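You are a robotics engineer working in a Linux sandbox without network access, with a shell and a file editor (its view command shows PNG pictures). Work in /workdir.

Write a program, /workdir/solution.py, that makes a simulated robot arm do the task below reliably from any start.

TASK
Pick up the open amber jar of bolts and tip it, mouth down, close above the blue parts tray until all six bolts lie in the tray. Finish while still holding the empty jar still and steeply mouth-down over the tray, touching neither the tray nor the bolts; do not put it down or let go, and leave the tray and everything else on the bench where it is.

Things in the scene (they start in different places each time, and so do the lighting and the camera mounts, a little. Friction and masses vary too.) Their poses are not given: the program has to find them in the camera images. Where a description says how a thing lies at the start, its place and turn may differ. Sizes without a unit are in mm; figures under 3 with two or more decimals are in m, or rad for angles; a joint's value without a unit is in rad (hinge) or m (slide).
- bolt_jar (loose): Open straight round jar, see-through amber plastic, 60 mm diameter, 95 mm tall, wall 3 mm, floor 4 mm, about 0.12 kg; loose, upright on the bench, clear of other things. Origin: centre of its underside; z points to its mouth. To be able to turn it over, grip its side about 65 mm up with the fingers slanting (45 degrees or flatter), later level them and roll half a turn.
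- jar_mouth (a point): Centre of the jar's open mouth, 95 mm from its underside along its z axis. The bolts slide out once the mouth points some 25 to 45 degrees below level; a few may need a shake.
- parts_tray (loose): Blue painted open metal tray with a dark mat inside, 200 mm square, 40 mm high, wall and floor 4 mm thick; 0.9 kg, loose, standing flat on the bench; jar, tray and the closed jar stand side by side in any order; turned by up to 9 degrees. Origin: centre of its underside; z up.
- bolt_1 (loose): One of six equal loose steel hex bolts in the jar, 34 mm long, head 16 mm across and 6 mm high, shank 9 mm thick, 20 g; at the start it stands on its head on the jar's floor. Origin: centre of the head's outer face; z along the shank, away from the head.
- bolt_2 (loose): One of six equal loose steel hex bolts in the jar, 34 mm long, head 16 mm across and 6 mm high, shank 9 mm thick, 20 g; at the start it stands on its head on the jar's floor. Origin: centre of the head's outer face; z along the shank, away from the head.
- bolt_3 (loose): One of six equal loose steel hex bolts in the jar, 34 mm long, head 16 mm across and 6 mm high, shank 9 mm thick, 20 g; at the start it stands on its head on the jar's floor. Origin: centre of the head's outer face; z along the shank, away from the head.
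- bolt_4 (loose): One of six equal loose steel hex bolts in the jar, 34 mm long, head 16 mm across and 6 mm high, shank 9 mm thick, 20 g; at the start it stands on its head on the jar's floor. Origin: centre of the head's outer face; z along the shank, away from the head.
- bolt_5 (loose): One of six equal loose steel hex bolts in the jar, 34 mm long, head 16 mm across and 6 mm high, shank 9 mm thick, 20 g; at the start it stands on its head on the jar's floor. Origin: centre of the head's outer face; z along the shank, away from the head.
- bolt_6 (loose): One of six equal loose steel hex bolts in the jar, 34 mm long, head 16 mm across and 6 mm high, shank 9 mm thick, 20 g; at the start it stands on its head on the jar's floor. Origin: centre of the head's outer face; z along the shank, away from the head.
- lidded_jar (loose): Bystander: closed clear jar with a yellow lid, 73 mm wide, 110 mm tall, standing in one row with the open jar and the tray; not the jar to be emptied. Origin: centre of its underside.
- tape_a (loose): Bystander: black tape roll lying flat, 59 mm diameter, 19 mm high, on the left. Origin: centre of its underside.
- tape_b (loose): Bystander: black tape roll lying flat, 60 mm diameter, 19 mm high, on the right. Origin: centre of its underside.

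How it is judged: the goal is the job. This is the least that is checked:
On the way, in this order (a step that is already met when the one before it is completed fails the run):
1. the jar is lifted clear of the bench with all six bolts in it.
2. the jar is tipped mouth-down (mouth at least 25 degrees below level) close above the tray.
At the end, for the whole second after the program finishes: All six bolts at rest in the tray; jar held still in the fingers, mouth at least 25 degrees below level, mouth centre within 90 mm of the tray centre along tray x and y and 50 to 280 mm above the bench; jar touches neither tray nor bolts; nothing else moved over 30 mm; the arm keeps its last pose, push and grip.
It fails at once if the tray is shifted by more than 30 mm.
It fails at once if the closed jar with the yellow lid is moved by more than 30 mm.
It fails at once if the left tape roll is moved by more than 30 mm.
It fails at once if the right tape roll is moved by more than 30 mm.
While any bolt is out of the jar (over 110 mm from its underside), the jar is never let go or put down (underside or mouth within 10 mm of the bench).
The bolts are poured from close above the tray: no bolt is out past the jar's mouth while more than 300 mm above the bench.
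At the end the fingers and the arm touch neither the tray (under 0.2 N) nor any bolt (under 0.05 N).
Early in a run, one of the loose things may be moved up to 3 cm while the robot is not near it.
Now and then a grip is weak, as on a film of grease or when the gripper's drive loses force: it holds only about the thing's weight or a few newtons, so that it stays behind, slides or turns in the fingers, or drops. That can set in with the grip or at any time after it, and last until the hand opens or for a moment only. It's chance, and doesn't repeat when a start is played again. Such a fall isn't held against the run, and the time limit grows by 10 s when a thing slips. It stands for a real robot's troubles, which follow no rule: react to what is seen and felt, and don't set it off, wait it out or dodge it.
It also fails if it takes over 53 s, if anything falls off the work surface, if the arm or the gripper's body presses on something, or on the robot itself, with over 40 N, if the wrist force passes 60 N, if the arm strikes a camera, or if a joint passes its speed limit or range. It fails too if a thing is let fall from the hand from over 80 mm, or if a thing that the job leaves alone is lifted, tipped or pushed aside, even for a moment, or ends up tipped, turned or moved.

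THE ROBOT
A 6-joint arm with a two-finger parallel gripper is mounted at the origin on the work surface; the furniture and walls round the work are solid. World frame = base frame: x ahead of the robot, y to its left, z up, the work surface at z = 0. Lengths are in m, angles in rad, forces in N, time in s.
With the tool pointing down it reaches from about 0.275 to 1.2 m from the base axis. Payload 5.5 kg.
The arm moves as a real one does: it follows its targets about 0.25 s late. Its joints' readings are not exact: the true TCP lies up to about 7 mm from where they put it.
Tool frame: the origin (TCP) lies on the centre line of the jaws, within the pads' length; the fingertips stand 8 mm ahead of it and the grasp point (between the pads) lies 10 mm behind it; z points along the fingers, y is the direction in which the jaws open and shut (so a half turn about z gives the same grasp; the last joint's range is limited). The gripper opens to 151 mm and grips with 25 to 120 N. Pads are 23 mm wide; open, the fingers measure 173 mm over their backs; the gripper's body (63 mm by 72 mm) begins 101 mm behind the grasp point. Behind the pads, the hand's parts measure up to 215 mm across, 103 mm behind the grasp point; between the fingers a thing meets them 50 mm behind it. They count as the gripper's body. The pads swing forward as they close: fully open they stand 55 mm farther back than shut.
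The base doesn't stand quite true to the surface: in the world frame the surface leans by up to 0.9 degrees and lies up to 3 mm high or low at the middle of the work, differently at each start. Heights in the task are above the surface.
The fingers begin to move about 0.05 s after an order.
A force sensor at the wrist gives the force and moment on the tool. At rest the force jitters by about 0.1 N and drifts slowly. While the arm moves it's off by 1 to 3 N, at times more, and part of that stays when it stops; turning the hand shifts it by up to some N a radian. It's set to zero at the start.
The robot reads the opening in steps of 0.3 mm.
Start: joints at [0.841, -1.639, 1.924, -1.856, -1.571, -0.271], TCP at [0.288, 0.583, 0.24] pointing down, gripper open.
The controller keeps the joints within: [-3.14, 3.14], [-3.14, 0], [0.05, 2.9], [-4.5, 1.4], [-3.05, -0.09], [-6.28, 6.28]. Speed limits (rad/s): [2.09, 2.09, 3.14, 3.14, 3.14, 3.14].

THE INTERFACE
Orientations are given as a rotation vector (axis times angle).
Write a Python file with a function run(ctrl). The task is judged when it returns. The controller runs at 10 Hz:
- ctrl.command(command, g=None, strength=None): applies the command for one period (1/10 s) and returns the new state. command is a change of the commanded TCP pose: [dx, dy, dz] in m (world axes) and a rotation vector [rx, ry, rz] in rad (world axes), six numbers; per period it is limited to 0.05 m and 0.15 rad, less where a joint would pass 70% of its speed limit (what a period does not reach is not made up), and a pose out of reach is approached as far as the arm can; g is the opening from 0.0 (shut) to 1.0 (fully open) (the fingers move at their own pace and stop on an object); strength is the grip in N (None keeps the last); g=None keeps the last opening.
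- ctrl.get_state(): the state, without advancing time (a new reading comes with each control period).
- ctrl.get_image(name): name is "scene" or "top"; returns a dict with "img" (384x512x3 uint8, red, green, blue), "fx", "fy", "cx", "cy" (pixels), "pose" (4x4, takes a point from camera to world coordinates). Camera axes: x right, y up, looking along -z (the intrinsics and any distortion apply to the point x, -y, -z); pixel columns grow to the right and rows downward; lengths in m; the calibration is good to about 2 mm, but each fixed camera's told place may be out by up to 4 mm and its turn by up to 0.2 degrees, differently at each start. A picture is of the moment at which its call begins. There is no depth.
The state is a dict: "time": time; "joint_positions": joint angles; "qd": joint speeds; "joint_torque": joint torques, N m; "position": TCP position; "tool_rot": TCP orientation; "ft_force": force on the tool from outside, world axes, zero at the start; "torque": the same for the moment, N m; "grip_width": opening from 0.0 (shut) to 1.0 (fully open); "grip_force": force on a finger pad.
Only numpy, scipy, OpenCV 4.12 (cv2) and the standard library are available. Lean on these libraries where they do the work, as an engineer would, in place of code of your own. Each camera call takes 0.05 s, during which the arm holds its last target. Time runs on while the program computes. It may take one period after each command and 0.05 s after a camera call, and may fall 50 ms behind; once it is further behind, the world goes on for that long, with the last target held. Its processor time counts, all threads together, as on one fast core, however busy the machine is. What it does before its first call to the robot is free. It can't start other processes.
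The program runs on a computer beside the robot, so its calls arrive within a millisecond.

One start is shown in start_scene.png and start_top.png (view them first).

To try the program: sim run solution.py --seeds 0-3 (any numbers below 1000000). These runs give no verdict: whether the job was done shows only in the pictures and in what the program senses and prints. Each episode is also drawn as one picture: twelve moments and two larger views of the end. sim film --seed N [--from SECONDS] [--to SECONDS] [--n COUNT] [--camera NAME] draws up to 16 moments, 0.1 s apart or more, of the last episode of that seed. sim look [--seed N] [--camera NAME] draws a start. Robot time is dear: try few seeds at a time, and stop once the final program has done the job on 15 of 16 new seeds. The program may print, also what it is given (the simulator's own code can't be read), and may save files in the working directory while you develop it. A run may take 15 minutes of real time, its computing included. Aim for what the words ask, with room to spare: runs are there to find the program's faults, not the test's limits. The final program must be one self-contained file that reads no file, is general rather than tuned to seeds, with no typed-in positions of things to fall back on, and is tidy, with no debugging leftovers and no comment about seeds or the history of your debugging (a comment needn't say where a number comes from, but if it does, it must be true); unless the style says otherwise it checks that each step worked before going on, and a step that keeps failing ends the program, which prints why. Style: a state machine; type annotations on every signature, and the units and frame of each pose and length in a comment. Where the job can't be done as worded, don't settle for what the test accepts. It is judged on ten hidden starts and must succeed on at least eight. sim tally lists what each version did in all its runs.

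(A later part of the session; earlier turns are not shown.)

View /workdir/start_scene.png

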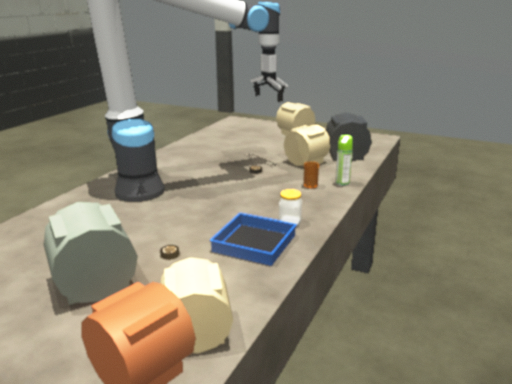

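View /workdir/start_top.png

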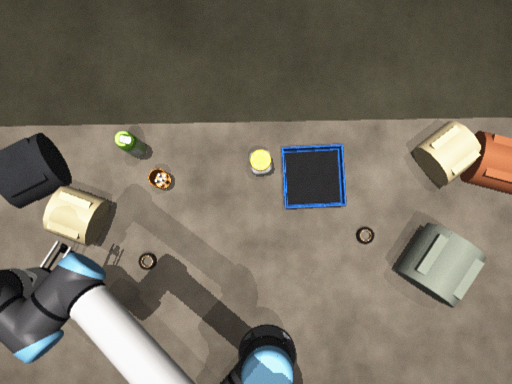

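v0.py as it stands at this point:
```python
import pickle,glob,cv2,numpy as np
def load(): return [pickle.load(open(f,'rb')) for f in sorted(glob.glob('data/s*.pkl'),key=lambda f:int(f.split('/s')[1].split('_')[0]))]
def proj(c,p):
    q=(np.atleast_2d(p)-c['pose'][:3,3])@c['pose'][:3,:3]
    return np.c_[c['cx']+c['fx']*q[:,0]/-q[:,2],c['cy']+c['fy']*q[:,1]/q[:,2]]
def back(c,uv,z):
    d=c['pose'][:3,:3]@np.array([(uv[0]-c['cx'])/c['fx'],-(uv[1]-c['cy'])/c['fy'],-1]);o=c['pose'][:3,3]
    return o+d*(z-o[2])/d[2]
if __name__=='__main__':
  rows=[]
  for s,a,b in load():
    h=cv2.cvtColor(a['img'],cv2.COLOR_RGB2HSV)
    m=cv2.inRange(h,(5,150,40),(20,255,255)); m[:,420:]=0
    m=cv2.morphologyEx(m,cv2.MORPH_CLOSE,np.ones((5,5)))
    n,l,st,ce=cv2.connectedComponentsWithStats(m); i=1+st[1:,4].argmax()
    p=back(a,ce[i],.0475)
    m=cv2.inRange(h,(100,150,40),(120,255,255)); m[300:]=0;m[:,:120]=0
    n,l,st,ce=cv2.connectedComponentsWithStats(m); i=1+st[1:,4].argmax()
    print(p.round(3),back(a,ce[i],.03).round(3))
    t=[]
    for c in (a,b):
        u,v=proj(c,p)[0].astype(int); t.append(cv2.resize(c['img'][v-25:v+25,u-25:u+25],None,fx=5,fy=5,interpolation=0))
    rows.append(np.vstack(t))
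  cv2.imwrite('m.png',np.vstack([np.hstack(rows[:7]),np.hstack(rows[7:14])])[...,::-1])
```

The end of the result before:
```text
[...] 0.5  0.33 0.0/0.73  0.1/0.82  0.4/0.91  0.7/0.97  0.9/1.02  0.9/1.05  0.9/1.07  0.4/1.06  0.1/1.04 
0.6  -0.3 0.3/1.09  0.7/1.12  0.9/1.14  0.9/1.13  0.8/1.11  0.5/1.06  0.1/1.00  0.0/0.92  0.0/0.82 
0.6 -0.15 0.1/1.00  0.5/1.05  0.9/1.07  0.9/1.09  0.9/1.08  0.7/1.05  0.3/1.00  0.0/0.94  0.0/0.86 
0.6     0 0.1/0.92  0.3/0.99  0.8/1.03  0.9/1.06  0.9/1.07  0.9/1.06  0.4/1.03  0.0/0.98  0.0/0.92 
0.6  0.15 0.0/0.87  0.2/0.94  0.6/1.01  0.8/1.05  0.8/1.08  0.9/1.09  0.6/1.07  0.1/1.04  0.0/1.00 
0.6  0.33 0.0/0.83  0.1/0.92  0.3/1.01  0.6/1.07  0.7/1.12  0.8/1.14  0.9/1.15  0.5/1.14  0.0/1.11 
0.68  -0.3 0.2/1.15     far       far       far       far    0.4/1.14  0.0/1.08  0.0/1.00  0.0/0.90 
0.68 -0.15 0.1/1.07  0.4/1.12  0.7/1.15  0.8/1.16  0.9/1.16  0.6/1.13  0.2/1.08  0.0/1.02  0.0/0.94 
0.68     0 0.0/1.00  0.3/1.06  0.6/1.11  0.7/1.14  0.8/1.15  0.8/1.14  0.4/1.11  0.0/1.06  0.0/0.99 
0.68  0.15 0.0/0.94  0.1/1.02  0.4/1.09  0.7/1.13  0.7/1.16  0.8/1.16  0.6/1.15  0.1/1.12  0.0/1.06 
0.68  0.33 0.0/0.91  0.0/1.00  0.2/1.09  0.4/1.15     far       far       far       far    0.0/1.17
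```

```bash
cd /workdir; cat > v1.py <<'E'
from v0 import *
import glob
ims=[a['img'] for s,a,b in load()]+[cv2.imread(f'pics/look_{i}.png')[...,::-1].copy() for i in range(22,25)]
out=[]
def masks(im):
    h=cv2.cvtColor(im,cv2.COLOR_RGB2HSV); o=(im*.35).astype(np.uint8)
    o[cv2.inRange(h,(3,135,30),(19,255,255))>0]=(255,120,0)
    o[cv2.inRange(h,(104,150,40),(122,255,255))>0]=(0,0,255)
    o[cv2.inRange(h,(21,110,140),(33,255,255))>0]=(255,255,0)
    o[cv2.inRange(h,(35,110,60),(60,255,255))>0]=(0,255,0)
    return o
t=[masks(i) for i in (ims[0],ims[2],ims[9],ims[12],ims[13],ims[16])]+[masks(b['img']) for s,a,b in [load()[k] for k in (0,1,6,9,12,13)]]
cv2.imwrite('m.png',np.vstack([np.hstack(t[i:i+3]) for i in range(0,12,3)])[...,::-1])
E
python3 v1.py
```

View /workdir/m.png

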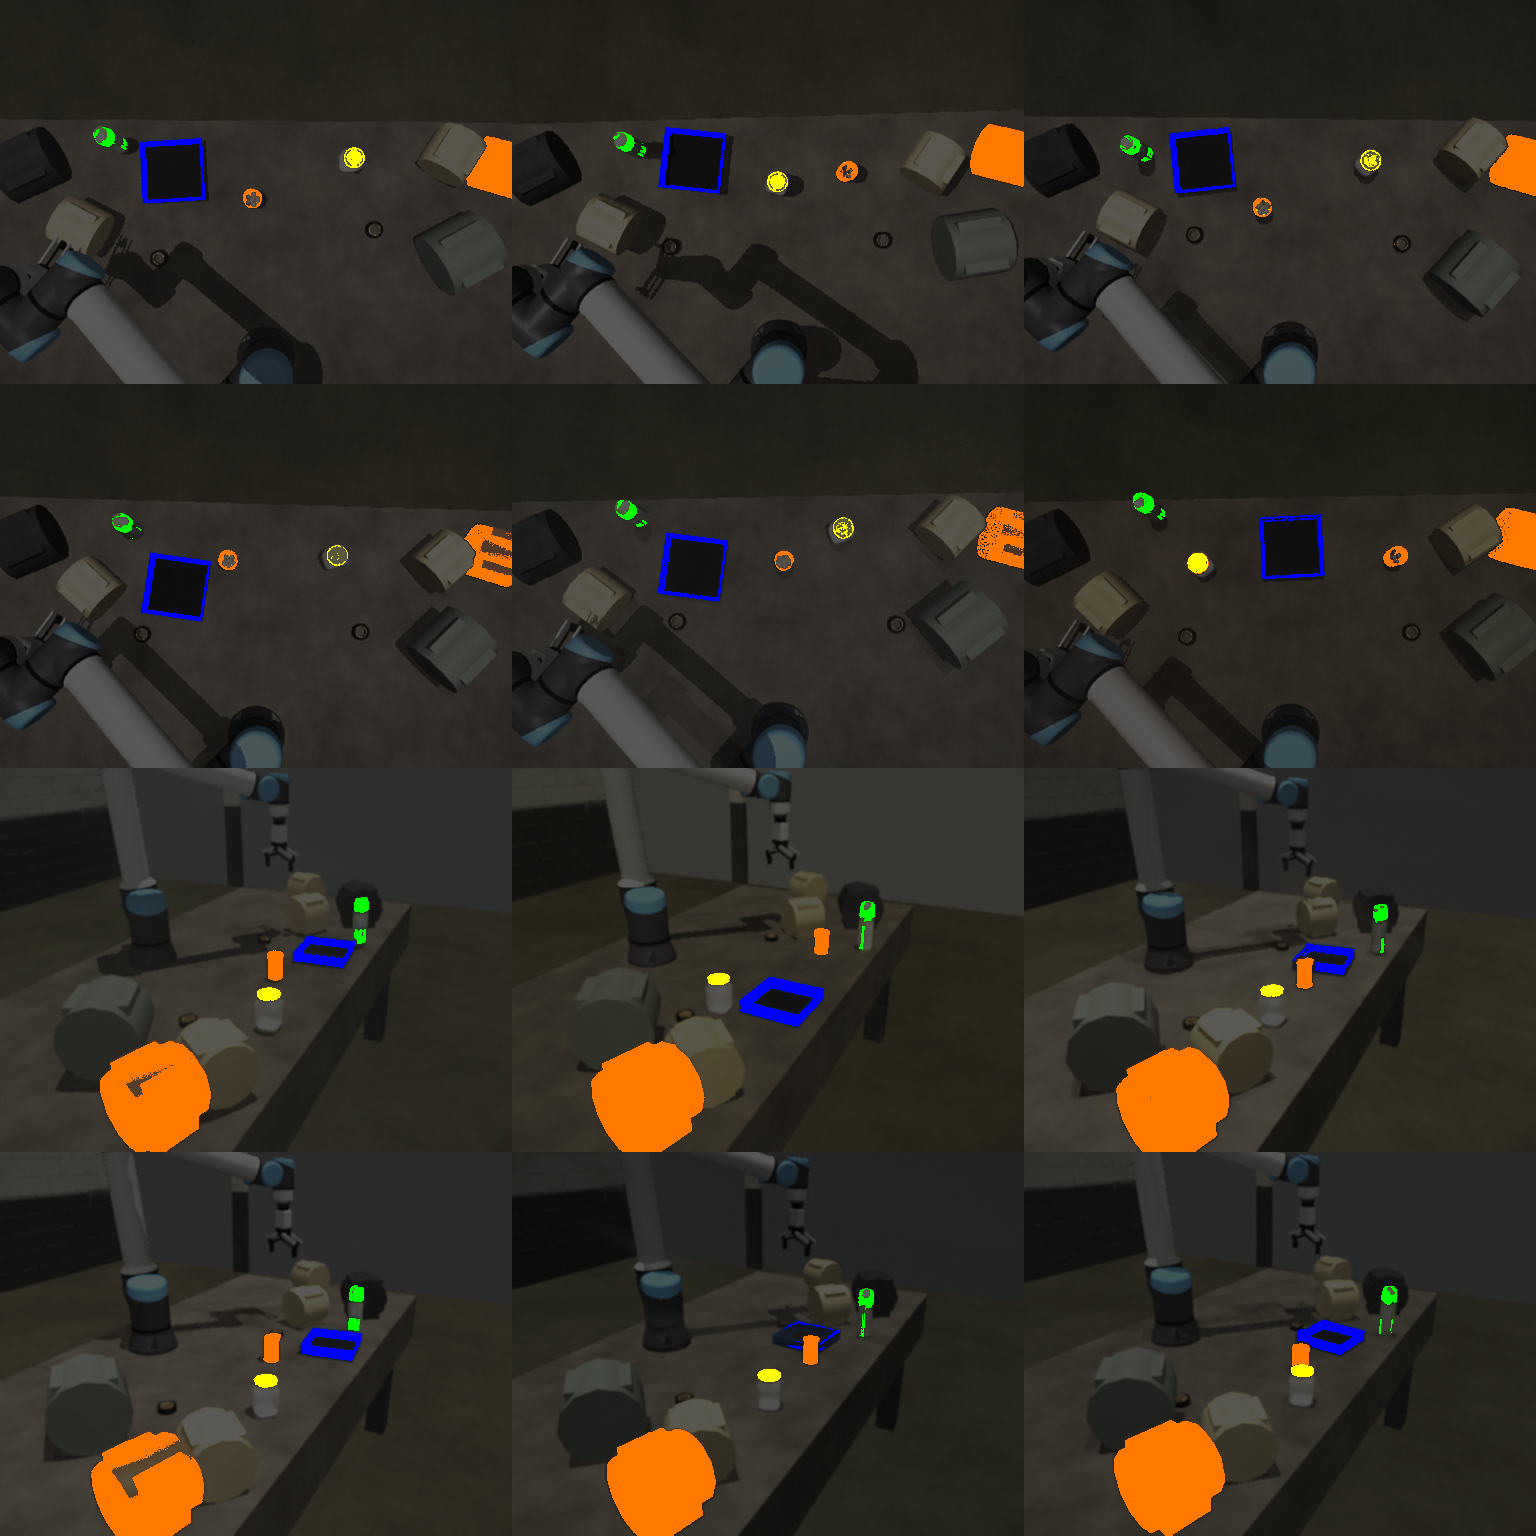

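```bash
cd /workdir; cat > solution.py <<'E'
"""Pour the bolts from the amber jar into the blue tray.

The hand comes from the free outer side of the bench, grips the jar's side with
nearly flat fingers, rolls half a turn low over the tray and levels the fingers.

Lengths are in m, angles in rad, forces in N and times in s. Points are in the
world (base) frame unless a comment names the tool frame or pixels.
"""
from __future__ import annotations

from dataclasses import dataclass, replace
from enum import Enum, auto
from itertools import product
from typing import Any, Callable, Optional

import cv2
import numpy as np
from scipy.optimize import least_squares
from scipy.spatial.distance import cdist
from scipy.spatial.transform import Rotation

Array = np.ndarray
# Hand pose: TCP x, y, z (m, world), then heading (world azimuth from the TCP to
# the wrist), slant of the fingers below level and roll about them (rad).
Pose = np.ndarray
Colour = tuple[tuple[int, int, int], tuple[int, int, int]]  # OpenCV HSV bounds
X, Y, Z, HEADING, SLANT, ROLL = range(6)
UP = np.array([0.0, 0.0, 1.0])

# The things: sizes in m.
JAR_RADIUS, JAR_HEIGHT = 0.030, 0.095
TRAY_HALF, TRAY_HEIGHT = 0.100, 0.040
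LID_RADIUS, LID_HEIGHT = 0.0365, 0.110
CLUTTER_HEIGHT = 0.23  # assumed for anything else that stands out from the bench
BOLT_COUNT = 6
AMBER: Colour = ((3, 125, 30), (19, 255, 255))
BLUE: Colour = ((104, 115, 30), (124, 255, 255))
YELLOW: Colour = ((21, 90, 130), (33, 255, 255))

# The robot: link lengths and offsets in m.
SHOULDER_HEIGHT, UPPER_ARM, FOREARM = 0.181, 0.613, 0.572
WRIST_OFFSET, WRIST_LINK, WRIST_TO_TCP = 0.174, 0.120, 0.391
FULL_OPENING = 0.151
PERIOD, CAMERA_TIME = 0.1, 0.05  # s

# The job.
GRIP_HEIGHT = 0.065  # m up the jar
GRIP_DEPTH = 0.013  # m from the TCP back to the jar's axis, along the fingers
GRIP_FORCE = 60.0  # N
APPROACH_OPENING = 0.100  # m
STAND_OFF = 0.075  # m back along the fingers before going in
TRAVEL_HEIGHT = 0.32  # m, TCP above the bench
CLEARANCE = 0.020  # m kept between the hand or jar and everything else
HEADINGS = np.radians(np.arange(-70, 71, 10))


class StepFailed(Exception):
    """A step failed for good; the message says why."""


# ------------------------------------------------------------------ geometry

def unit(vector: Array) -> Array:
    return vector / np.linalg.norm(vector)


def tool_axes(pose: Pose) -> Array:
    """Rotation matrix from the tool frame to the world."""
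    turn = Rotation.from_euler("ZYZ", [pose[HEADING], 1.5 * np.pi - pose[SLANT], np.pi + pose[ROLL]])
    return turn.as_matrix()


def circle(centre: Array, axis: Array, radius: float, count: int = 20) -> Array:
    """Points round `axis`, in the frame and unit of `centre`."""
    first = unit(np.cross(axis, np.eye(3)[np.argmin(np.abs(axis))]))
    angle = np.linspace(0.0, 2 * np.pi, count, endpoint=False)[:, None]
    return centre + radius * (np.cos(angle) * first + np.sin(angle) * np.cross(axis, first))


@dataclass(frozen=True)
class Jar:
    """The jar's pose, in the world or (as a hold) in the tool frame."""
    centre: Array  # m, halfway up the axis
    axis: Array  # unit vector towards the mouth

    def mouth(self) -> Array:
        return self.centre + self.axis * JAR_HEIGHT / 2

    def rims(self) -> Array:
        middle = circle(self.centre, self.axis, JAR_RADIUS)
        return np.vstack([middle + side * self.axis * JAR_HEIGHT / 2 for side in (-1, 1)])

    def to_world(self, tcp: Array, axes: Array) -> Jar:
        return Jar(tcp + axes @ self.centre, axes @ self.axis)

    def to_tool(self, tcp: Array, axes: Array) -> Jar:
        return Jar(axes.T @ (self.centre - tcp), axes.T @ self.axis)


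def standing_jar(place: Array) -> Array:
    """Rim points of the jar with its underside at `place` (x, y, z in m)."""
    return Jar(place + UP * JAR_HEIGHT / 2, UP).rims()


def tray_corners(place: Array) -> Array:
    """Top four, then bottom four corners of the tray at `place` (x, y in m, yaw in rad)."""
    angle = place[2] + np.pi / 4 + np.pi / 2 * np.arange(4)
    flat = place[:2] + TRAY_HALF * np.sqrt(2) * np.c_[np.cos(angle), np.sin(angle)]
    return np.vstack([np.c_[flat, np.full(4, height)] for height in (TRAY_HEIGHT, 0.0)])


def lid_rim(place: Array) -> Array:
    """Edge points of the closed jar's lid at `place` (x, y in m)."""
    return circle(np.r_[place, LID_HEIGHT - 0.004], UP, LID_RADIUS)


# -------------------------------------------------------------------- vision

# Image directions along which outlines are compared.
DIRECTIONS = circle(np.zeros(3), UP, 1.0, 24)[:, :2]


class View:
    """One calibrated picture. `shift` (pixels) corrects the camera's told pose."""

    def __init__(self, shot: dict[str, Any], shift: Array) -> None:
        self.rgb = shot["img"]
        self.hsv = cv2.cvtColor(self.rgb, cv2.COLOR_RGB2HSV)
        self.origin = shot["pose"][:3, 3]  # m, world
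        self.axes = shot["pose"][:3, :3] * [1, -1, -1]  # x right, y down, z ahead
        self.focal = np.array([shot["fx"], shot["fy"]])
        self.principal = np.array([shot["cx"], shot["cy"]]) + shift

    def project(self, points: Array) -> Array:
        """World points (m) to pixels."""
        local = (points - self.origin) @ self.axes
        return self.principal + self.focal * local[:, :2] / local[:, 2:]

    def unproject(self, pixels: Array, height: float) -> Array:
        """Pixels to world points (m) at the given height."""
        rays = np.c_[(pixels - self.principal) / self.focal, np.ones(len(pixels))] @ self.axes.T
        return self.origin + rays * (height - self.origin[2]) / rays[:, 2:]

    def pixel_size(self, point: Array) -> float:
        """Metres per pixel at a world point."""
        return float((point - self.origin) @ self.axes[:, 2] / self.focal[0])

    def region(self, points: Array, margin: float) -> Array:
        """Mask of the outline of world points, grown by `margin` (m)."""
        hull = cv2.convexHull(np.round(self.project(points)).astype(np.int32))
        mask = cv2.fillConvexPoly(np.zeros(self.hsv.shape[:2], np.uint8), hull, 255)
        grow = int(margin / self.pixel_size(points.mean(0)))
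        return cv2.polylines(mask, [hull], True, 255, 2 * grow + 1)

    def blobs(self, colour: Colour, largest: float = np.inf) -> list[Array]:
        """Pixel lists of the patches of a colour up to `largest` pixels across."""
        mask = cv2.morphologyEx(cv2.inRange(self.hsv, *colour), cv2.MORPH_CLOSE, np.ones((3, 3)))
        contours, _ = cv2.findContours(mask, cv2.RETR_EXTERNAL, cv2.CHAIN_APPROX_NONE)
        return [c[:, 0] for c in contours
                if cv2.contourArea(c) >= 6 and max(cv2.boundingRect(c)[2:]) <= largest]

    def outline(self, colour: Colour, points: Array, margin: float) -> Optional[Array]:
        """Extent (pixels) along DIRECTIONS of the colour seen within `margin` (m) of a shape."""
        near = self.region(points, margin)
        largest = (2 * np.linalg.norm(points - points.mean(0), axis=1).max() + 0.03) \
            / self.pixel_size(points.mean(0))
        parts = [b for b in self.blobs(colour, largest) if near[b[:, 1], b[:, 0]].any()]
        return (np.vstack(parts) @ DIRECTIONS.T).max(0) + 0.2 if parts else None

    def overhang(self, outline: Array, points: Array) -> Array:
        """How far (m) a seen outline stands out beyond a shape, along DIRECTIONS."""
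        expected = (self.project(points) @ DIRECTIONS.T).max(0)
        return (outline - expected) * self.pixel_size(points.mean(0))


@dataclass(frozen=True)
class Fit:
    values: Array  # the shape's parameters
    shifts: dict[str, Array]  # pixels, each camera's remaining offset
    support: float  # share of the outline that matches, in the better view


def fit_shape(views: dict[str, View], colour: Colour, shape: Callable[[Array], Array],
              guess: Array, spread: Array, margin: float, camera_error: float) -> Optional[Fit]:
    """Fit a convex shape to the outlines of a colour within `margin` (m) of the guess.

    `spread` is the guess's uncertainty and `camera_error` (m) that of each view.
    An outline that falls short of the shape costs little, as it may be hidden.
    """
    noise = 0.0015  # m
    outlines = {name: view.outline(colour, shape(guess), margin) for name, view in views.items()}
    seen = [name for name, outline in outlines.items() if outline is not None]
    if not seen:
        return None
    size = len(guess)

    def overhangs(scaled: Array) -> Array:
        points = shape(guess + spread * scaled[:size])
        offsets = camera_error * scaled[size:].reshape(-1, 2)
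        return np.array([views[name].overhang(outlines[name], points) - DIRECTIONS @ offset
                         for name, offset in zip(seen, offsets)])

    def residuals(scaled: Array) -> Array:
        gap = overhangs(scaled).ravel() / noise
        return np.r_[np.where(gap > 0, gap, -np.sqrt(np.log1p(gap ** 2))), scaled]

    best = least_squares(residuals, np.zeros(size + 2 * len(seen)), method="lm",
                         xtol=1e-3, ftol=1e-3, max_nfev=200).x
    values = guess + spread * best[:size]
    centre = shape(values).mean(0)
    shifts = {name: camera_error * offset / views[name].pixel_size(centre)
              for name, offset in zip(seen, best[size:].reshape(-1, 2))}
    return Fit(values, shifts, float((np.abs(overhangs(best)) < 2 * noise).mean(1).max()))


def search(views: dict[str, View], colour: Colour, shape: Callable[[Array], Array],
           spread: Array) -> Optional[Fit]:
    """Find a thing anywhere on the bench; the first two parameters of `shape` are its x and y."""
    top = views["top"]
    model = shape(np.zeros(len(spread)))
    fits = []
    for blob in top.blobs(colour):
        flat = top.unproject(blob, model[:, 2].mean())[:, :2]
        width = cv2.minAreaRect(flat.astype(np.float32))[1]
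        if 0.75 < min(width) / np.ptp(model[:, 0]) < 1.3:
            guess = np.r_[(flat.min(0) + flat.max(0)) / 2, np.zeros(len(spread) - 2)]
            fits.append(fit_shape(views, colour, shape, guess, spread, 0.01, 0.004))
    return max((f for f in fits if f and f.support > 0.6), key=lambda f: f.support, default=None)


def find_clutter(top: View, known: list[Array], front: float) -> Array:
    """Columns (x, y, height in m) of bright or coloured things beyond x = `front` (m)."""
    hsv = cv2.blur(top.hsv, (3, 3))
    around = top.region(np.vstack(known), 0.03) > 0
    _, saturation, value = np.median(hsv[around], axis=0)
    mask = ((hsv[..., 2] > 1.3 * value) | (hsv[..., 1] > saturation + 70)).astype(np.uint8)
    for points in known:
        mask[top.region(points, 0.025) > 0] = 0
    mask = cv2.morphologyEx(mask, cv2.MORPH_OPEN, np.ones((3, 3)))
    contours, _ = cv2.findContours(mask, cv2.RETR_EXTERNAL, cv2.CHAIN_APPROX_NONE)
    pixels = np.vstack([np.empty((0, 2))] + [c[::5, 0] for c in contours])
    columns = top.unproject(pixels, CLUTTER_HEIGHT / 2)
    columns[:, 2] = CLUTTER_HEIGHT
    return columns[columns[:, 0] > front]


# ------------------------------------------------------------------ planning

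def hand_spheres(opening: float) -> Array:
    """Spheres (x, y, z, radius in m, tool frame) round the hand at an opening (m)."""
    half = opening / 2
    finger = [(half + 0.004, -0.008, 0.014), (half + 0.006, -0.030, 0.016),
              (half + 0.010, -0.055, 0.020), (0.065, -0.085, 0.024), (0.082, -0.113, 0.026),
              (0.045, -0.130, 0.036)]
    spheres = [(0.0, side * y, z, radius) for y, z, radius in finger for side in (-1, 1)]
    spheres += [(0.0, 0.0, z, 0.050) for z in np.arange(-0.13, -0.36, -0.04)]
    return np.array(spheres + [(0.0, 0.0, -WRIST_TO_TCP, 0.085)])


def carrying_spheres(hold: Jar) -> Array:
    """Spheres (m, tool frame) round the hand and the jar in it."""
    rims = hold.rims()[::2]
    return np.vstack([hand_spheres(2 * JAR_RADIUS), np.c_[rims, np.zeros(len(rims))]])


def height_needed(pose: Pose, spheres: Array, columns: Array) -> float:
    """Lowest TCP height (m) at which the spheres stay CLEARANCE from the bench and columns."""
    offsets = spheres[:, :3] @ tool_axes(pose).T
    reach = spheres[:, 3:] + CLEARANCE
    overlap = reach ** 2 - cdist(pose[:2] + offsets[:, :2], columns[:, :2], "sqeuclidean")
    above = np.where(overlap > 0, columns[:, 2] + np.sqrt(np.abs(overlap)), reach)
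    return float((above.max(1) - offsets[:, 2]).max())


def arm_spheres(pose: Pose) -> Optional[Array]:
    """Spheres (x, y, z, radius in m, world) along the arm; None if it reaches `pose` badly."""
    ahead = tool_axes(pose)[:, 2]
    wrist = pose[:3] - WRIST_TO_TCP * ahead
    base = np.arctan2(wrist[1], wrist[0]) - np.arcsin(min(1.0, WRIST_OFFSET / np.hypot(*wrist[:2])))
    side = np.array([-np.sin(base), np.cos(base), 0.0])
    bend = np.cross(ahead, side)
    knuckle = wrist - WRIST_LINK * unit(bend)
    shoulder = SHOULDER_HEIGHT * UP
    span = knuckle - WRIST_OFFSET * side - shoulder
    length = np.linalg.norm(span)
    if np.linalg.norm(bend) < 0.45 or not 0.4 < length < UPPER_ARM + FOREARM - 0.05:
        return None
    along = (length ** 2 + UPPER_ARM ** 2 - FOREARM ** 2) / (2 * length)
    elbow = shoulder + along * unit(span) + np.sqrt(UPPER_ARM ** 2 - along ** 2) * np.cross(unit(span), side)
    chain = np.array([shoulder + WRIST_OFFSET * side, elbow + WRIST_OFFSET * side, elbow + 0.04 * side,
                      shoulder + span + 0.04 * side, knuckle, wrist, pose[:3] - 0.1 * ahead])
    radii = [0.07, 0.075, 0.055, 0.055, 0.055, 0.045]
    return np.vstack([np.c_[np.linspace(a, b, 10), np.full(10, radius)]
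                      for a, b, radius in zip(chain, chain[1:], radii)])


def hidden_share(points: Array, arm: Array, camera: Array) -> float:
    """Share of the world points that the arm's spheres hide from a camera's place (m)."""
    rays = points - camera
    rays /= np.linalg.norm(rays, axis=1, keepdims=True)
    centres = arm[:, :3] - camera
    miss = (centres ** 2).sum(1) - (rays @ centres.T) ** 2
    return float((miss < arm[:, 3] ** 2).any(1).mean())


def backed_off(pose: Pose, distance: float) -> Pose:
    """The pose moved back along the fingers by `distance` (m)."""
    return np.r_[pose[:3] - distance * tool_axes(pose)[:, 2], pose[3:]]


def at_height(pose: Pose, height: float) -> Pose:
    return np.r_[pose[:2], height, pose[3:]]


def grip_pose(jar: Jar, heading: float, slant: float) -> Pose:
    pose = np.r_[jar.centre + (GRIP_HEIGHT - JAR_HEIGHT / 2) * jar.axis, heading, slant, 0.0]
    return backed_off(pose, -GRIP_DEPTH)


def plan_grip(jar: Jar, columns: Array, camera: Array) -> Pose:
    """A clear, flat side grip from which the top camera still sees the jar."""
    spheres = hand_spheres(APPROACH_OPENING)
    options = []
    for heading, slant in product(HEADINGS, np.radians([20, 30, 40])):
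        grip = grip_pose(jar, heading, slant)
        way = [backed_off(grip, share * STAND_OFF) for share in (0.0, 0.5, 1.0)]
        arms = [arm_spheres(pose) for pose in (*way, at_height(way[-1], TRAVEL_HEIGHT))]
        if any(arm is None for arm in arms):
            continue
        intrusion = max(height_needed(pose, spheres, columns) - pose[Z] for pose in way)
        if intrusion < CLEARANCE / 2:
            hidden = hidden_share(jar.rims(), arms[2], camera)
            options.append((300 * max(intrusion, 0.0) + hidden + 4 * slant + 0.3 * abs(heading), grip))
    if not options:
        raise StepFailed("there is no clear way to the jar")
    return min(options, key=lambda option: option[0])[1]


def mouth_over(spot: Array, angles: Array, hold: Jar, columns: Array) -> Pose:
    """Lowest clear pose with the given hand angles that has the mouth above `spot` (x, y in m)."""
    pose = np.r_[np.zeros(3), angles]
    pose[:2] = spot - (tool_axes(pose) @ hold.mouth())[:2]
    return at_height(pose, height_needed(pose, carrying_spheres(hold), columns))


def pour_path(tray: Array, heading: float, turn: float, hold: Jar, columns: Array) -> list[Pose]:
    """Poses from upright to mouth-down, rolling the way of `turn` (+1 or -1)."""
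    slants_and_rolls = np.radians([(25, 0), (25, 30), (28, 60), (30, 90), (30, 120), (30, 150),
                                   (25, 180), (12, 180), (0, 180)])
    leaving = tool_axes(np.r_[np.zeros(3), heading, np.radians([30, 150 * turn])]) @ hold.axis
    spot = tray[:2] - 0.025 * unit(leaving[:2])  # the bolts fly on towards the middle
    return [mouth_over(spot, np.r_[heading, slant, turn * roll], hold, columns)
            for slant, roll in slants_and_rolls]


def plan_pour(tray: Array, heading_now: float, hold: Jar, columns: Array, camera: Array) -> list[Pose]:
    """The lowest pour that leaves the tray in the top camera's view."""
    corners = tray_corners(tray)[4:]
    floor = np.vstack([corners.mean(0) + share * (corners - corners.mean(0)) for share in (0.3, 0.6, 0.9)])
    options = []
    for heading, turn in product(HEADINGS, (-1, 1)):
        path = pour_path(tray, heading, turn, hold, columns)
        arms = [arm_spheres(pose) for pose in (path[0], path[-1])]
        if all(arm is not None for arm in arms):
            height = np.mean([pose[Z] for pose in path[4:]])
            hidden = hidden_share(floor, arms[-1], camera)
            options.append((30 * height + 1.5 * hidden + 0.2 * abs(heading - heading_now), path))
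    if not options:
        raise StepFailed("the tray is out of reach for pouring")
    return min(options, key=lambda option: option[0])[1]


def carry_path(start: Pose, end: Pose, hold: Jar, columns: Array) -> list[Pose]:
    """Up, across at the lowest clear height and down."""
    spheres = carrying_spheres(hold)
    height = max(height_needed(pose, spheres, columns) for pose in np.linspace(start, end, 30))
    height = max(height + 0.005, start[Z], end[Z])
    return [at_height(start, height), at_height(end, height), end]


# --------------------------------------------------------------------- robot

class Robot:
    """Smooth Cartesian moves, the gripper and the cameras."""

    def __init__(self, ctrl: Any) -> None:
        self.ctrl = ctrl
        self.state = ctrl.get_state()
        self.shifts = {"top": np.zeros(2), "scene": np.zeros(2)}  # pixels
        self.tcp_target, self.axes_target = self.tcp(), self.axes()  # m, world
        heading = np.arctan2(self.axes_target[1, 0], self.axes_target[0, 0])
        self.pose: Pose = np.r_[self.tcp_target, heading, np.pi / 2, 0.0]  # last commanded

    def tcp(self) -> Array:
        return np.array(self.state["position"])

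    def axes(self) -> Array:
        return Rotation.from_rotvec(self.state["tool_rot"]).as_matrix()

    def opening(self) -> float:
        return FULL_OPENING * self.state["grip_width"]

    def view(self, name: str) -> View:
        return View(self.ctrl.get_image(name), self.shifts[name])

    def views(self) -> dict[str, View]:
        return {name: self.view(name) for name in self.shifts}

    def recalibrate(self, fit: Fit) -> None:
        for name, shift in fit.shifts.items():
            self.shifts[name] = self.shifts[name] + shift

    def step(self, pose: Pose) -> None:
        """Command `pose` for one period."""
        axes = tool_axes(pose)
        turn = Rotation.from_matrix(axes @ self.axes_target.T).as_rotvec()
        self.state = self.ctrl.command(np.r_[pose[:3] - self.tcp_target, turn])
        self.pose, self.tcp_target, self.axes_target = pose, pose[:3], axes

    def set_opening(self, opening: float) -> None:
        self.state = self.ctrl.command(np.zeros(6), g=opening / FULL_OPENING, strength=GRIP_FORCE)

    def wait(self, duration: float) -> None:
        for _ in range(round(duration / PERIOD)):
            self.step(self.pose)

    def follow(self, path: list[Pose], speed: float, turn_rate: float,
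               interrupt: Optional[Callable[[], bool]] = None, period: float = PERIOD) -> bool:
        """Go through the poses at `speed` (m/s) and `turn_rate` (rad/s); False if interrupted."""
        poses = np.array([self.pose, *path])
        legs = np.diff(poses, axis=0)
        turns = np.hypot(np.abs(legs[:, HEADING]) + np.abs(legs[:, ROLL]), legs[:, SLANT])
        times = np.maximum(np.linalg.norm(legs[:, :3], axis=1) / speed, turns / turn_rate)
        arrivals = np.r_[0.0, np.cumsum(times + 1e-6)]
        ramp = np.ones(max(1, round(0.3 / period)))
        progress = np.cumsum(np.convolve(np.ones(int(np.ceil(arrivals[-1] / period))), ramp))
        for moment in progress / progress[-1] * arrivals[-1]:
            self.step(np.array([np.interp(moment, arrivals, column) for column in poses.T]))
            if interrupt and interrupt():
                return False
        return True

    def settle(self) -> None:
        """Wait until the arm rests at its pose, making up any motion that was cut short."""
        for _ in range(3):
            for _ in range(15):
                self.step(self.pose)
                if np.abs(self.state["qd"]).max() < 0.01:
                    break
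            turn = Rotation.from_matrix(self.axes_target @ self.axes().T).magnitude()
            if np.linalg.norm(self.tcp() - self.tcp_target) < 0.003 and turn < 0.015:
                return
            print("resync", self.tcp() - self.tcp_target, turn)
            self.tcp_target, self.axes_target = self.tcp(), self.axes()
        raise StepFailed("the arm does not reach its pose")


# ------------------------------------------------------------- state machine

class State(Enum):
    SURVEY = auto()
    APPROACH = auto()
    GRIP = auto()
    LIFT = auto()
    CARRY = auto()
    POUR = auto()
    DONE = auto()


class Job:
    def __init__(self, robot: Robot) -> None:
        self.robot = robot
        self.log = []

    def columns(self) -> Array:
        corners = tray_corners(self.tray)[:4]
        wall = np.linspace(corners, np.roll(corners, 1, axis=0), 12).reshape(-1, 3)
        lid = np.vstack([lid_rim(self.lid), np.r_[self.lid, LID_HEIGHT]])
        return np.vstack([wall, lid, self.clutter])

    def survey(self) -> State:
        views = self.robot.views()
        jar = search(views, AMBER, standing_jar, np.array([0.05, 0.05, 0.003]))
        tray = search(views, BLUE, tray_corners, np.array([0.05, 0.05, 0.3]))
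        lid = search(views, YELLOW, lid_rim, np.array([0.05, 0.05]))
        print(jar, tray, lid, sep="\n")
        self.robot.recalibrate(jar)
        self.jar = Jar(jar.values + UP * JAR_HEIGHT / 2, UP)
        self.tray, self.lid = tray.values, lid.values
        self.camera = views["top"].origin
        known = [self.jar.rims(), tray_corners(self.tray), np.vstack([lid_rim(self.lid), lid_rim(self.lid) * [1, 1, 0]])]
        self.clutter = find_clutter(views["top"], known, self.jar.centre[0] - 0.1)
        return State.APPROACH

    def approach(self) -> State:
        r = self.robot
        self.grip_at = plan_grip(self.jar, self.columns(), self.camera)
        print("grip", self.grip_at[:3], np.degrees(self.grip_at[3:]))
        before = backed_off(self.grip_at, STAND_OFF)
        r.set_opening(APPROACH_OPENING)
        r.follow([at_height(r.pose, TRAVEL_HEIGHT), at_height(before, TRAVEL_HEIGHT), before], 0.3, 0.9)
        r.settle()
        views = r.views()
        place = self.jar.centre - UP * JAR_HEIGHT / 2
        jar = fit_shape(views, AMBER, standing_jar, place, np.array([0.02, 0.02, 0.001]), 0.04, 0.001)
        tray = fit_shape(views, BLUE, tray_corners, self.tray, np.array([0.02, 0.02, 0.1]), 0.04, 0.003)
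        lid = fit_shape(views, YELLOW, lid_rim, self.lid, np.array([0.02, 0.02]), 0.04, 0.003)
        print(jar, tray, lid, sep="\n")
        self.jar = Jar(jar.values + UP * JAR_HEIGHT / 2, UP)
        self.tray = tray.values
        self.grip_at = grip_pose(self.jar, *self.grip_at[3:5])
        return State.GRIP

    def grip(self) -> State:
        r = self.robot
        r.follow([backed_off(self.grip_at, STAND_OFF), self.grip_at], 0.12, 0.5)
        r.settle()
        r.views()
        r.set_opening(0.0)
        r.wait(1.0)
        hold = self.jar.to_tool(r.tcp(), r.axes())
        self.hold = Jar(hold.centre * [1, 0, 1], hold.axis)
        held = self.hold.to_world(r.tcp(), r.axes())
        fit = fit_shape(r.views(), AMBER, lambda v: held.rims() + v, np.zeros(3), np.full(3, 1e-4), 0.02, 0.006)
        print(r.opening(), r.state["grip_force"], fit)
        r.recalibrate(fit)
        return State.LIFT

    def watch(self) -> bool:
        r = self.robot
        name = ["top", "scene"][len(self.log) % 2]
        view = r.view(name)
        rims = self.hold.to_world(r.tcp(), r.axes()).rims()
        outline = view.outline(AMBER, rims, 0.02)
        over = view.overhang(outline, rims) if outline is not None else np.zeros(1)
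        self.log.append(f"{r.state['time']:.1f}{name[0]}:{over.max()*1000:.0f}/{over.min()*1000:.0f}")
        return False

    def lift(self) -> State:
        r = self.robot
        r.follow([at_height(r.pose, r.pose[Z] + 0.03)], 0.06, 0.5, self.watch, 0.15)
        return State.CARRY

    def carry(self) -> State:
        r = self.robot
        self.path = plan_pour(self.tray, r.pose[HEADING], self.hold, self.columns(), self.camera)
        print(np.array(self.path).round(3))
        r.follow(carry_path(r.pose, self.path[0], self.hold, self.columns()), 0.2, 0.8, self.watch, 0.15)
        return State.POUR

    def pour(self) -> State:
        r = self.robot
        r.follow(self.path[1:4], 0.1, 0.9, self.watch, 0.15)
        r.follow(self.path[4:], 0.1, 0.6, self.watch, 0.15)
        r.settle()
        r.views()
        r.follow([at_height(backed_off(r.pose, 0.08), r.pose[Z] + 0.03)], 0.1, 0.5)
        r.settle()
        r.views()
        print(*self.log)
        return State.DONE


def run(ctrl: Any) -> None:
    job = Job(Robot(ctrl))
    state = State.SURVEY
    try:
        while state is not State.DONE:
            print(f"{job.robot.state['time']:5.1f} s  {state.name}")
            state = getattr(job, state.name.lower())()
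    except StepFailed as reason:
        print(f"Stopped in {state.name}: {reason}")
E
cat > dev.py <<'E'
import sys,os,pickle,time,numpy as np
sys.path.insert(0,'/workdir')
import solution
np.set_printoptions(precision=4,suppress=True,linewidth=200)
class W:
    def __init__(s,c): s.c=c; s.log=[]; s.st=c.get_state()
    def get_state(s): return s.c.get_state()
    def command(s,*a,**k):
        s.st=s.c.command(*a,**k); s.log.append(('s',s.st,a,k)); return s.st
    def get_image(s,n):
        i=s.c.get_image(n); s.log.append(('i',s.st,n,i)); return i
def run(ctrl):
    w=W(ctrl)
    try: solution.run(w)
    finally:
        f=f'/workdir/data/run_{int(time.time())%100000}_{os.getpid()}.pkl'; print(f); pickle.dump(w.log,open(f,'wb'))
E
cat > t1.py <<'E'
from v0 import *
import solution as S,time
np.set_printoptions(precision=4,suppress=True,linewidth=200)
print(S.tool_axes(np.r_[0,0,0,0,np.pi/2,0]).round(2),S.tool_axes(np.r_[0,0,0,0,0,0]).round(2))
class C:
    def __init__(s,d): s.d=d
    def get_state(s): return s.d[0]
    def get_image(s,n): return s.d[1 if n=='top' else 2]
import io,contextlib
ims=[]
for d in load():
    j=S.Job(S.Robot(C(d))); t=time.time()
    j.survey()
    t1=time.time(); g=S.plan_grip(j.jar,j.columns(),j.camera); t2=time.time()
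    h=j.jar.to_tool(g[:3],S.tool_axes(g)); p=S.plan_pour(j.tray,g[3],h,j.columns(),j.camera); t3=time.time()
    print('==',np.degrees(g[3:5]),np.degrees(p[-1][3:]),np.array(p)[:,2].round(3),len(j.clutter),np.diff([t,t1,t2,t3]))
    im=d[1]['img'].copy()
    for u in proj(d[1],j.clutter*[1,1,.5]): cv2.circle(im,tuple(u.astype(int)),1,(255,0,0))
    ims.append(im[70:300])
cv2.imwrite('m.png',np.vstack([np.hstack(ims[i:i+3]) for i in range(0,12,3)])[...,::-1])
E
OMP_NUM_THREADS=1 python3 t1.py
```

View /workdir/m.png

```text
[[ 1.  0.  0.]
 [ 0. -1.  0.]
 [ 0.  0. -1.]] [[ 0.  0. -1.]
 [ 0. -1.  0.]
 [-1. -0. -0.]]
Fit(values=array([0.5163, 0.0512, 0.0039]), shifts={'top': array([ 1.1193, -0.6736]), 'scene': array([-0.3749, -1.8356])}, support=1.0)
Fit(values=array([0.6079, 0.3222, 0.0752]), shifts={'top': array([ 2.0745, -1.2339]), 'scene': array([-0.222 , -3.5015])}, support=0.9166666666666666)
Fit(values=array([ 0.647, -0.274]), shifts={'top': array([-0.5558, -0.2604]), 'scene': array([-0.655 , -3.1295])}, support=0.7916666666666666)
== [40. 20.] [ -30.    0. -180.] [0.082 0.095 0.106 0.1   0.088 0.064 0.057 0.077 0.109] 88 [0.1419 0.2812 0.3594]
Fit(values=array([ 0.5792,  0.3499, -0.0008]), shifts={'top': array([-0.1626,  0.1005]), 'scene': array([0.1227, 0.1595])}, support=1.0)
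Fit(values=array([ 0.629 , -0.1265, -0.0163]), shifts={'top': array([ 0.2858, -0.0536]), 'scene': array([0.2393, 0.741 ])}, support=1.0)
Fit(values=array([ 0.467 , -0.2421]), shifts={'top': array([-1.3595,  0.9571]), 'scene': array([ 0.1904, -0.1878])}, support=0.7083333333333334)
== [-20.  20.] [-60.   0. 180.] [0.082 0.095 0.105 0.1   0.089 0.064 0.057 0.078 0.108] 74 [0.1053 0.2296 0.3052]
Fit(values=array([ 0.5825, -0.2401, -0.0004]), shifts={'top': array([ 0.1634, -0.587 ]), 'scene': array([-0.4978,  0.064 ])}, support=1.0)
Fit(values=array([ 0.6384,  0.2739, -0.1281]), shifts={'top': array([-0.6342, -1.0621]), 'scene': array([-1.3049, -1.9149])}, support=0.9583333333333334)
Fit(values=array([ 0.5525, -0.0137]), shifts={'top': array([-1.1759, -0.5516]), 'scene': array([-1.0087, -0.9728])}, support=0.625)
== [30. 20.] [ -30.    0. -180.] [0.082 0.094 0.106 0.099 0.09  0.065 0.057 0.079 0.108] 90 [0.1099 0.2312 0.2765]
Fit(values=array([ 0.5338,  0.071 , -0.0002]), shifts={'top': array([-0.0379, -0.6416]), 'scene': array([-0.3706,  0.1411])}, support=1.0)
Fit(values=array([ 0.6261, -0.1219, -0.1327]), shifts={'top': array([ 0.4811, -0.0875]), 'scene': array([0.077 , 0.5986])}, support=0.9583333333333334)
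Fit(values=array([0.5364, 0.2482]), shifts={'top': array([0.0113, 0.0741])}, support=0.875)
== [-10.  30.] [  60.    0. -180.] [0.082 0.093 0.099 0.1   0.09  0.064 0.056 0.076 0.108] 99 [0.0784 0.1613 0.2128]
Fit(values=array([ 0.4854,  0.358 , -0.0023]), shifts={'top': array([-0.0486, -0.3971]), 'scene': array([0.1386, 0.6764])}, support=0.9583333333333334)
Fit(values=array([ 0.6501,  0.0984, -0.0998]), shifts={'top': array([ 1.5267, -0.6484]), 'scene': array([0.055 , 0.5897])}, support=1.0)
Fit(values=array([ 0.5381, -0.2821]), shifts={'top': array([-1.4844,  1.4393]), 'scene': array([0.6099, 0.3799])}, support=0.75)
== [-40.  20.] [-70.   0. 180.] [0.082 0.096 0.106 0.1   0.089 0.065 0.057 0.078 0.108] 129 [0.108  0.1922 0.2441]
Fit(values=array([ 0.6444, -0.2005, -0.0005]), shifts={'top': array([ 1.2535, -0.8297]), 'scene': array([-0.2614, -0.2764])}, support=1.0)
Fit(values=array([ 0.6361,  0.2201, -0.0999]), shifts={'top': array([ 1.1963, -1.2565]), 'scene': array([-0.6461, -0.1696])}, support=1.0)
Fit(values=array([ 0.6453, -0.0329]), shifts={'top': array([-0.0182, -0.0784]), 'scene': array([-0.1273, -1.1427])}, support=0.7916666666666666)
== [-50.  20.] [-60.   0. 180.] [0.082 0.096 0.106 0.1   0.088 0.064 0.057 0.076 0.112] 65 [0.1082 0.2106 0.2584]
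Fit(values=array([0.5648, 0.0416, 0.0014]), shifts={'top': array([ 0.4105, -0.6391]), 'scene': array([-0.0828, -0.8902])}, support=1.0)
Fit(values=array([0.5529, 0.2677, 0.098 ]), shifts={'top': array([ 1.7284, -1.5278]), 'scene': array([-0.8092, -1.1951])}, support=0.9583333333333334)
Fit(values=array([ 0.5824, -0.2457]), shifts={'top': array([-1.3253,  0.2308]), 'scene': array([-0.3791, -1.3429])}, support=0.75)
== [40. 20.] [-70.   0. 180.] [0.082 0.095 0.103 0.1   0.09  0.063 0.057 0.08  0.109] 88 [0.1122 0.1895 0.2605]
Fit(values=array([ 0.6865, -0.0061, -0.0003]), shifts={'top': array([ 0.8054, -0.693 ]), 'scene': array([ 0.0309, -0.4536])}, support=1.0)
Fit(values=array([ 0.6396, -0.2913, -0.0481]), shifts={'top': array([ 0.8917, -0.9969]), 'scene': array([-0.3501, -0.6955])}, support=0.9583333333333334)
Fit(values=array([0.668 , 0.2895]), shifts={'top': array([-0.8932,  0.3085]), 'scene': array([-0.3157, -1.2557])}, support=0.875)
== [-40.  20.] [  50.    0. -180.] [0.082 0.097 0.106 0.1   0.088 0.065 0.057 0.076 0.109] 47 [0.0794 0.1974 0.2344]
Fit(values=array([ 0.5392, -0.1277, -0.0008]), shifts={'top': array([0.1028, 0.6597]), 'scene': array([0.5513, 0.6009])}, support=1.0)
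Fit(values=array([ 0.6362,  0.1161, -0.042 ]), shifts={'top': array([ 0.9305, -0.2276]), 'scene': array([0.1357, 1.4198])}, support=0.9583333333333334)
Fit(values=array([0.5952, 0.2979]), shifts={'top': array([-0.6541,  0.5068]), 'scene': array([0.1598, 0.4474])}, support=0.7916666666666666)
== [40. 20.] [ 50.   0. 180.] [0.082 0.086 0.099 0.1   0.088 0.068 0.057 0.073 0.109] 99 [0.1016 0.1773 0.3261]
Fit(values=array([0.4771, 0.0962, 0.0036]), shifts={'top': array([-0.221 , -0.5502]), 'scene': array([-0.8691, -0.9079])}, support=0.9583333333333334)
None
Fit(values=array([ 0.6313, -0.2542]), shifts={'top': array([-1.7254, -0.3111]), 'scene': array([-1.3687, -2.2142])}, support=0.6666666666666666)
Traceback (most recent call last):
  File "/workdir/t1.py", line 13, in <module>
    j.survey()
    ~~~~~~~~^^
  File "/workdir/solution.py", line 489, in survey
    self.tray, self.lid = tray.values, lid.values
                          ^^^^^^^^^^^
AttributeError: 'NoneType' object has no attribute 'values'
```

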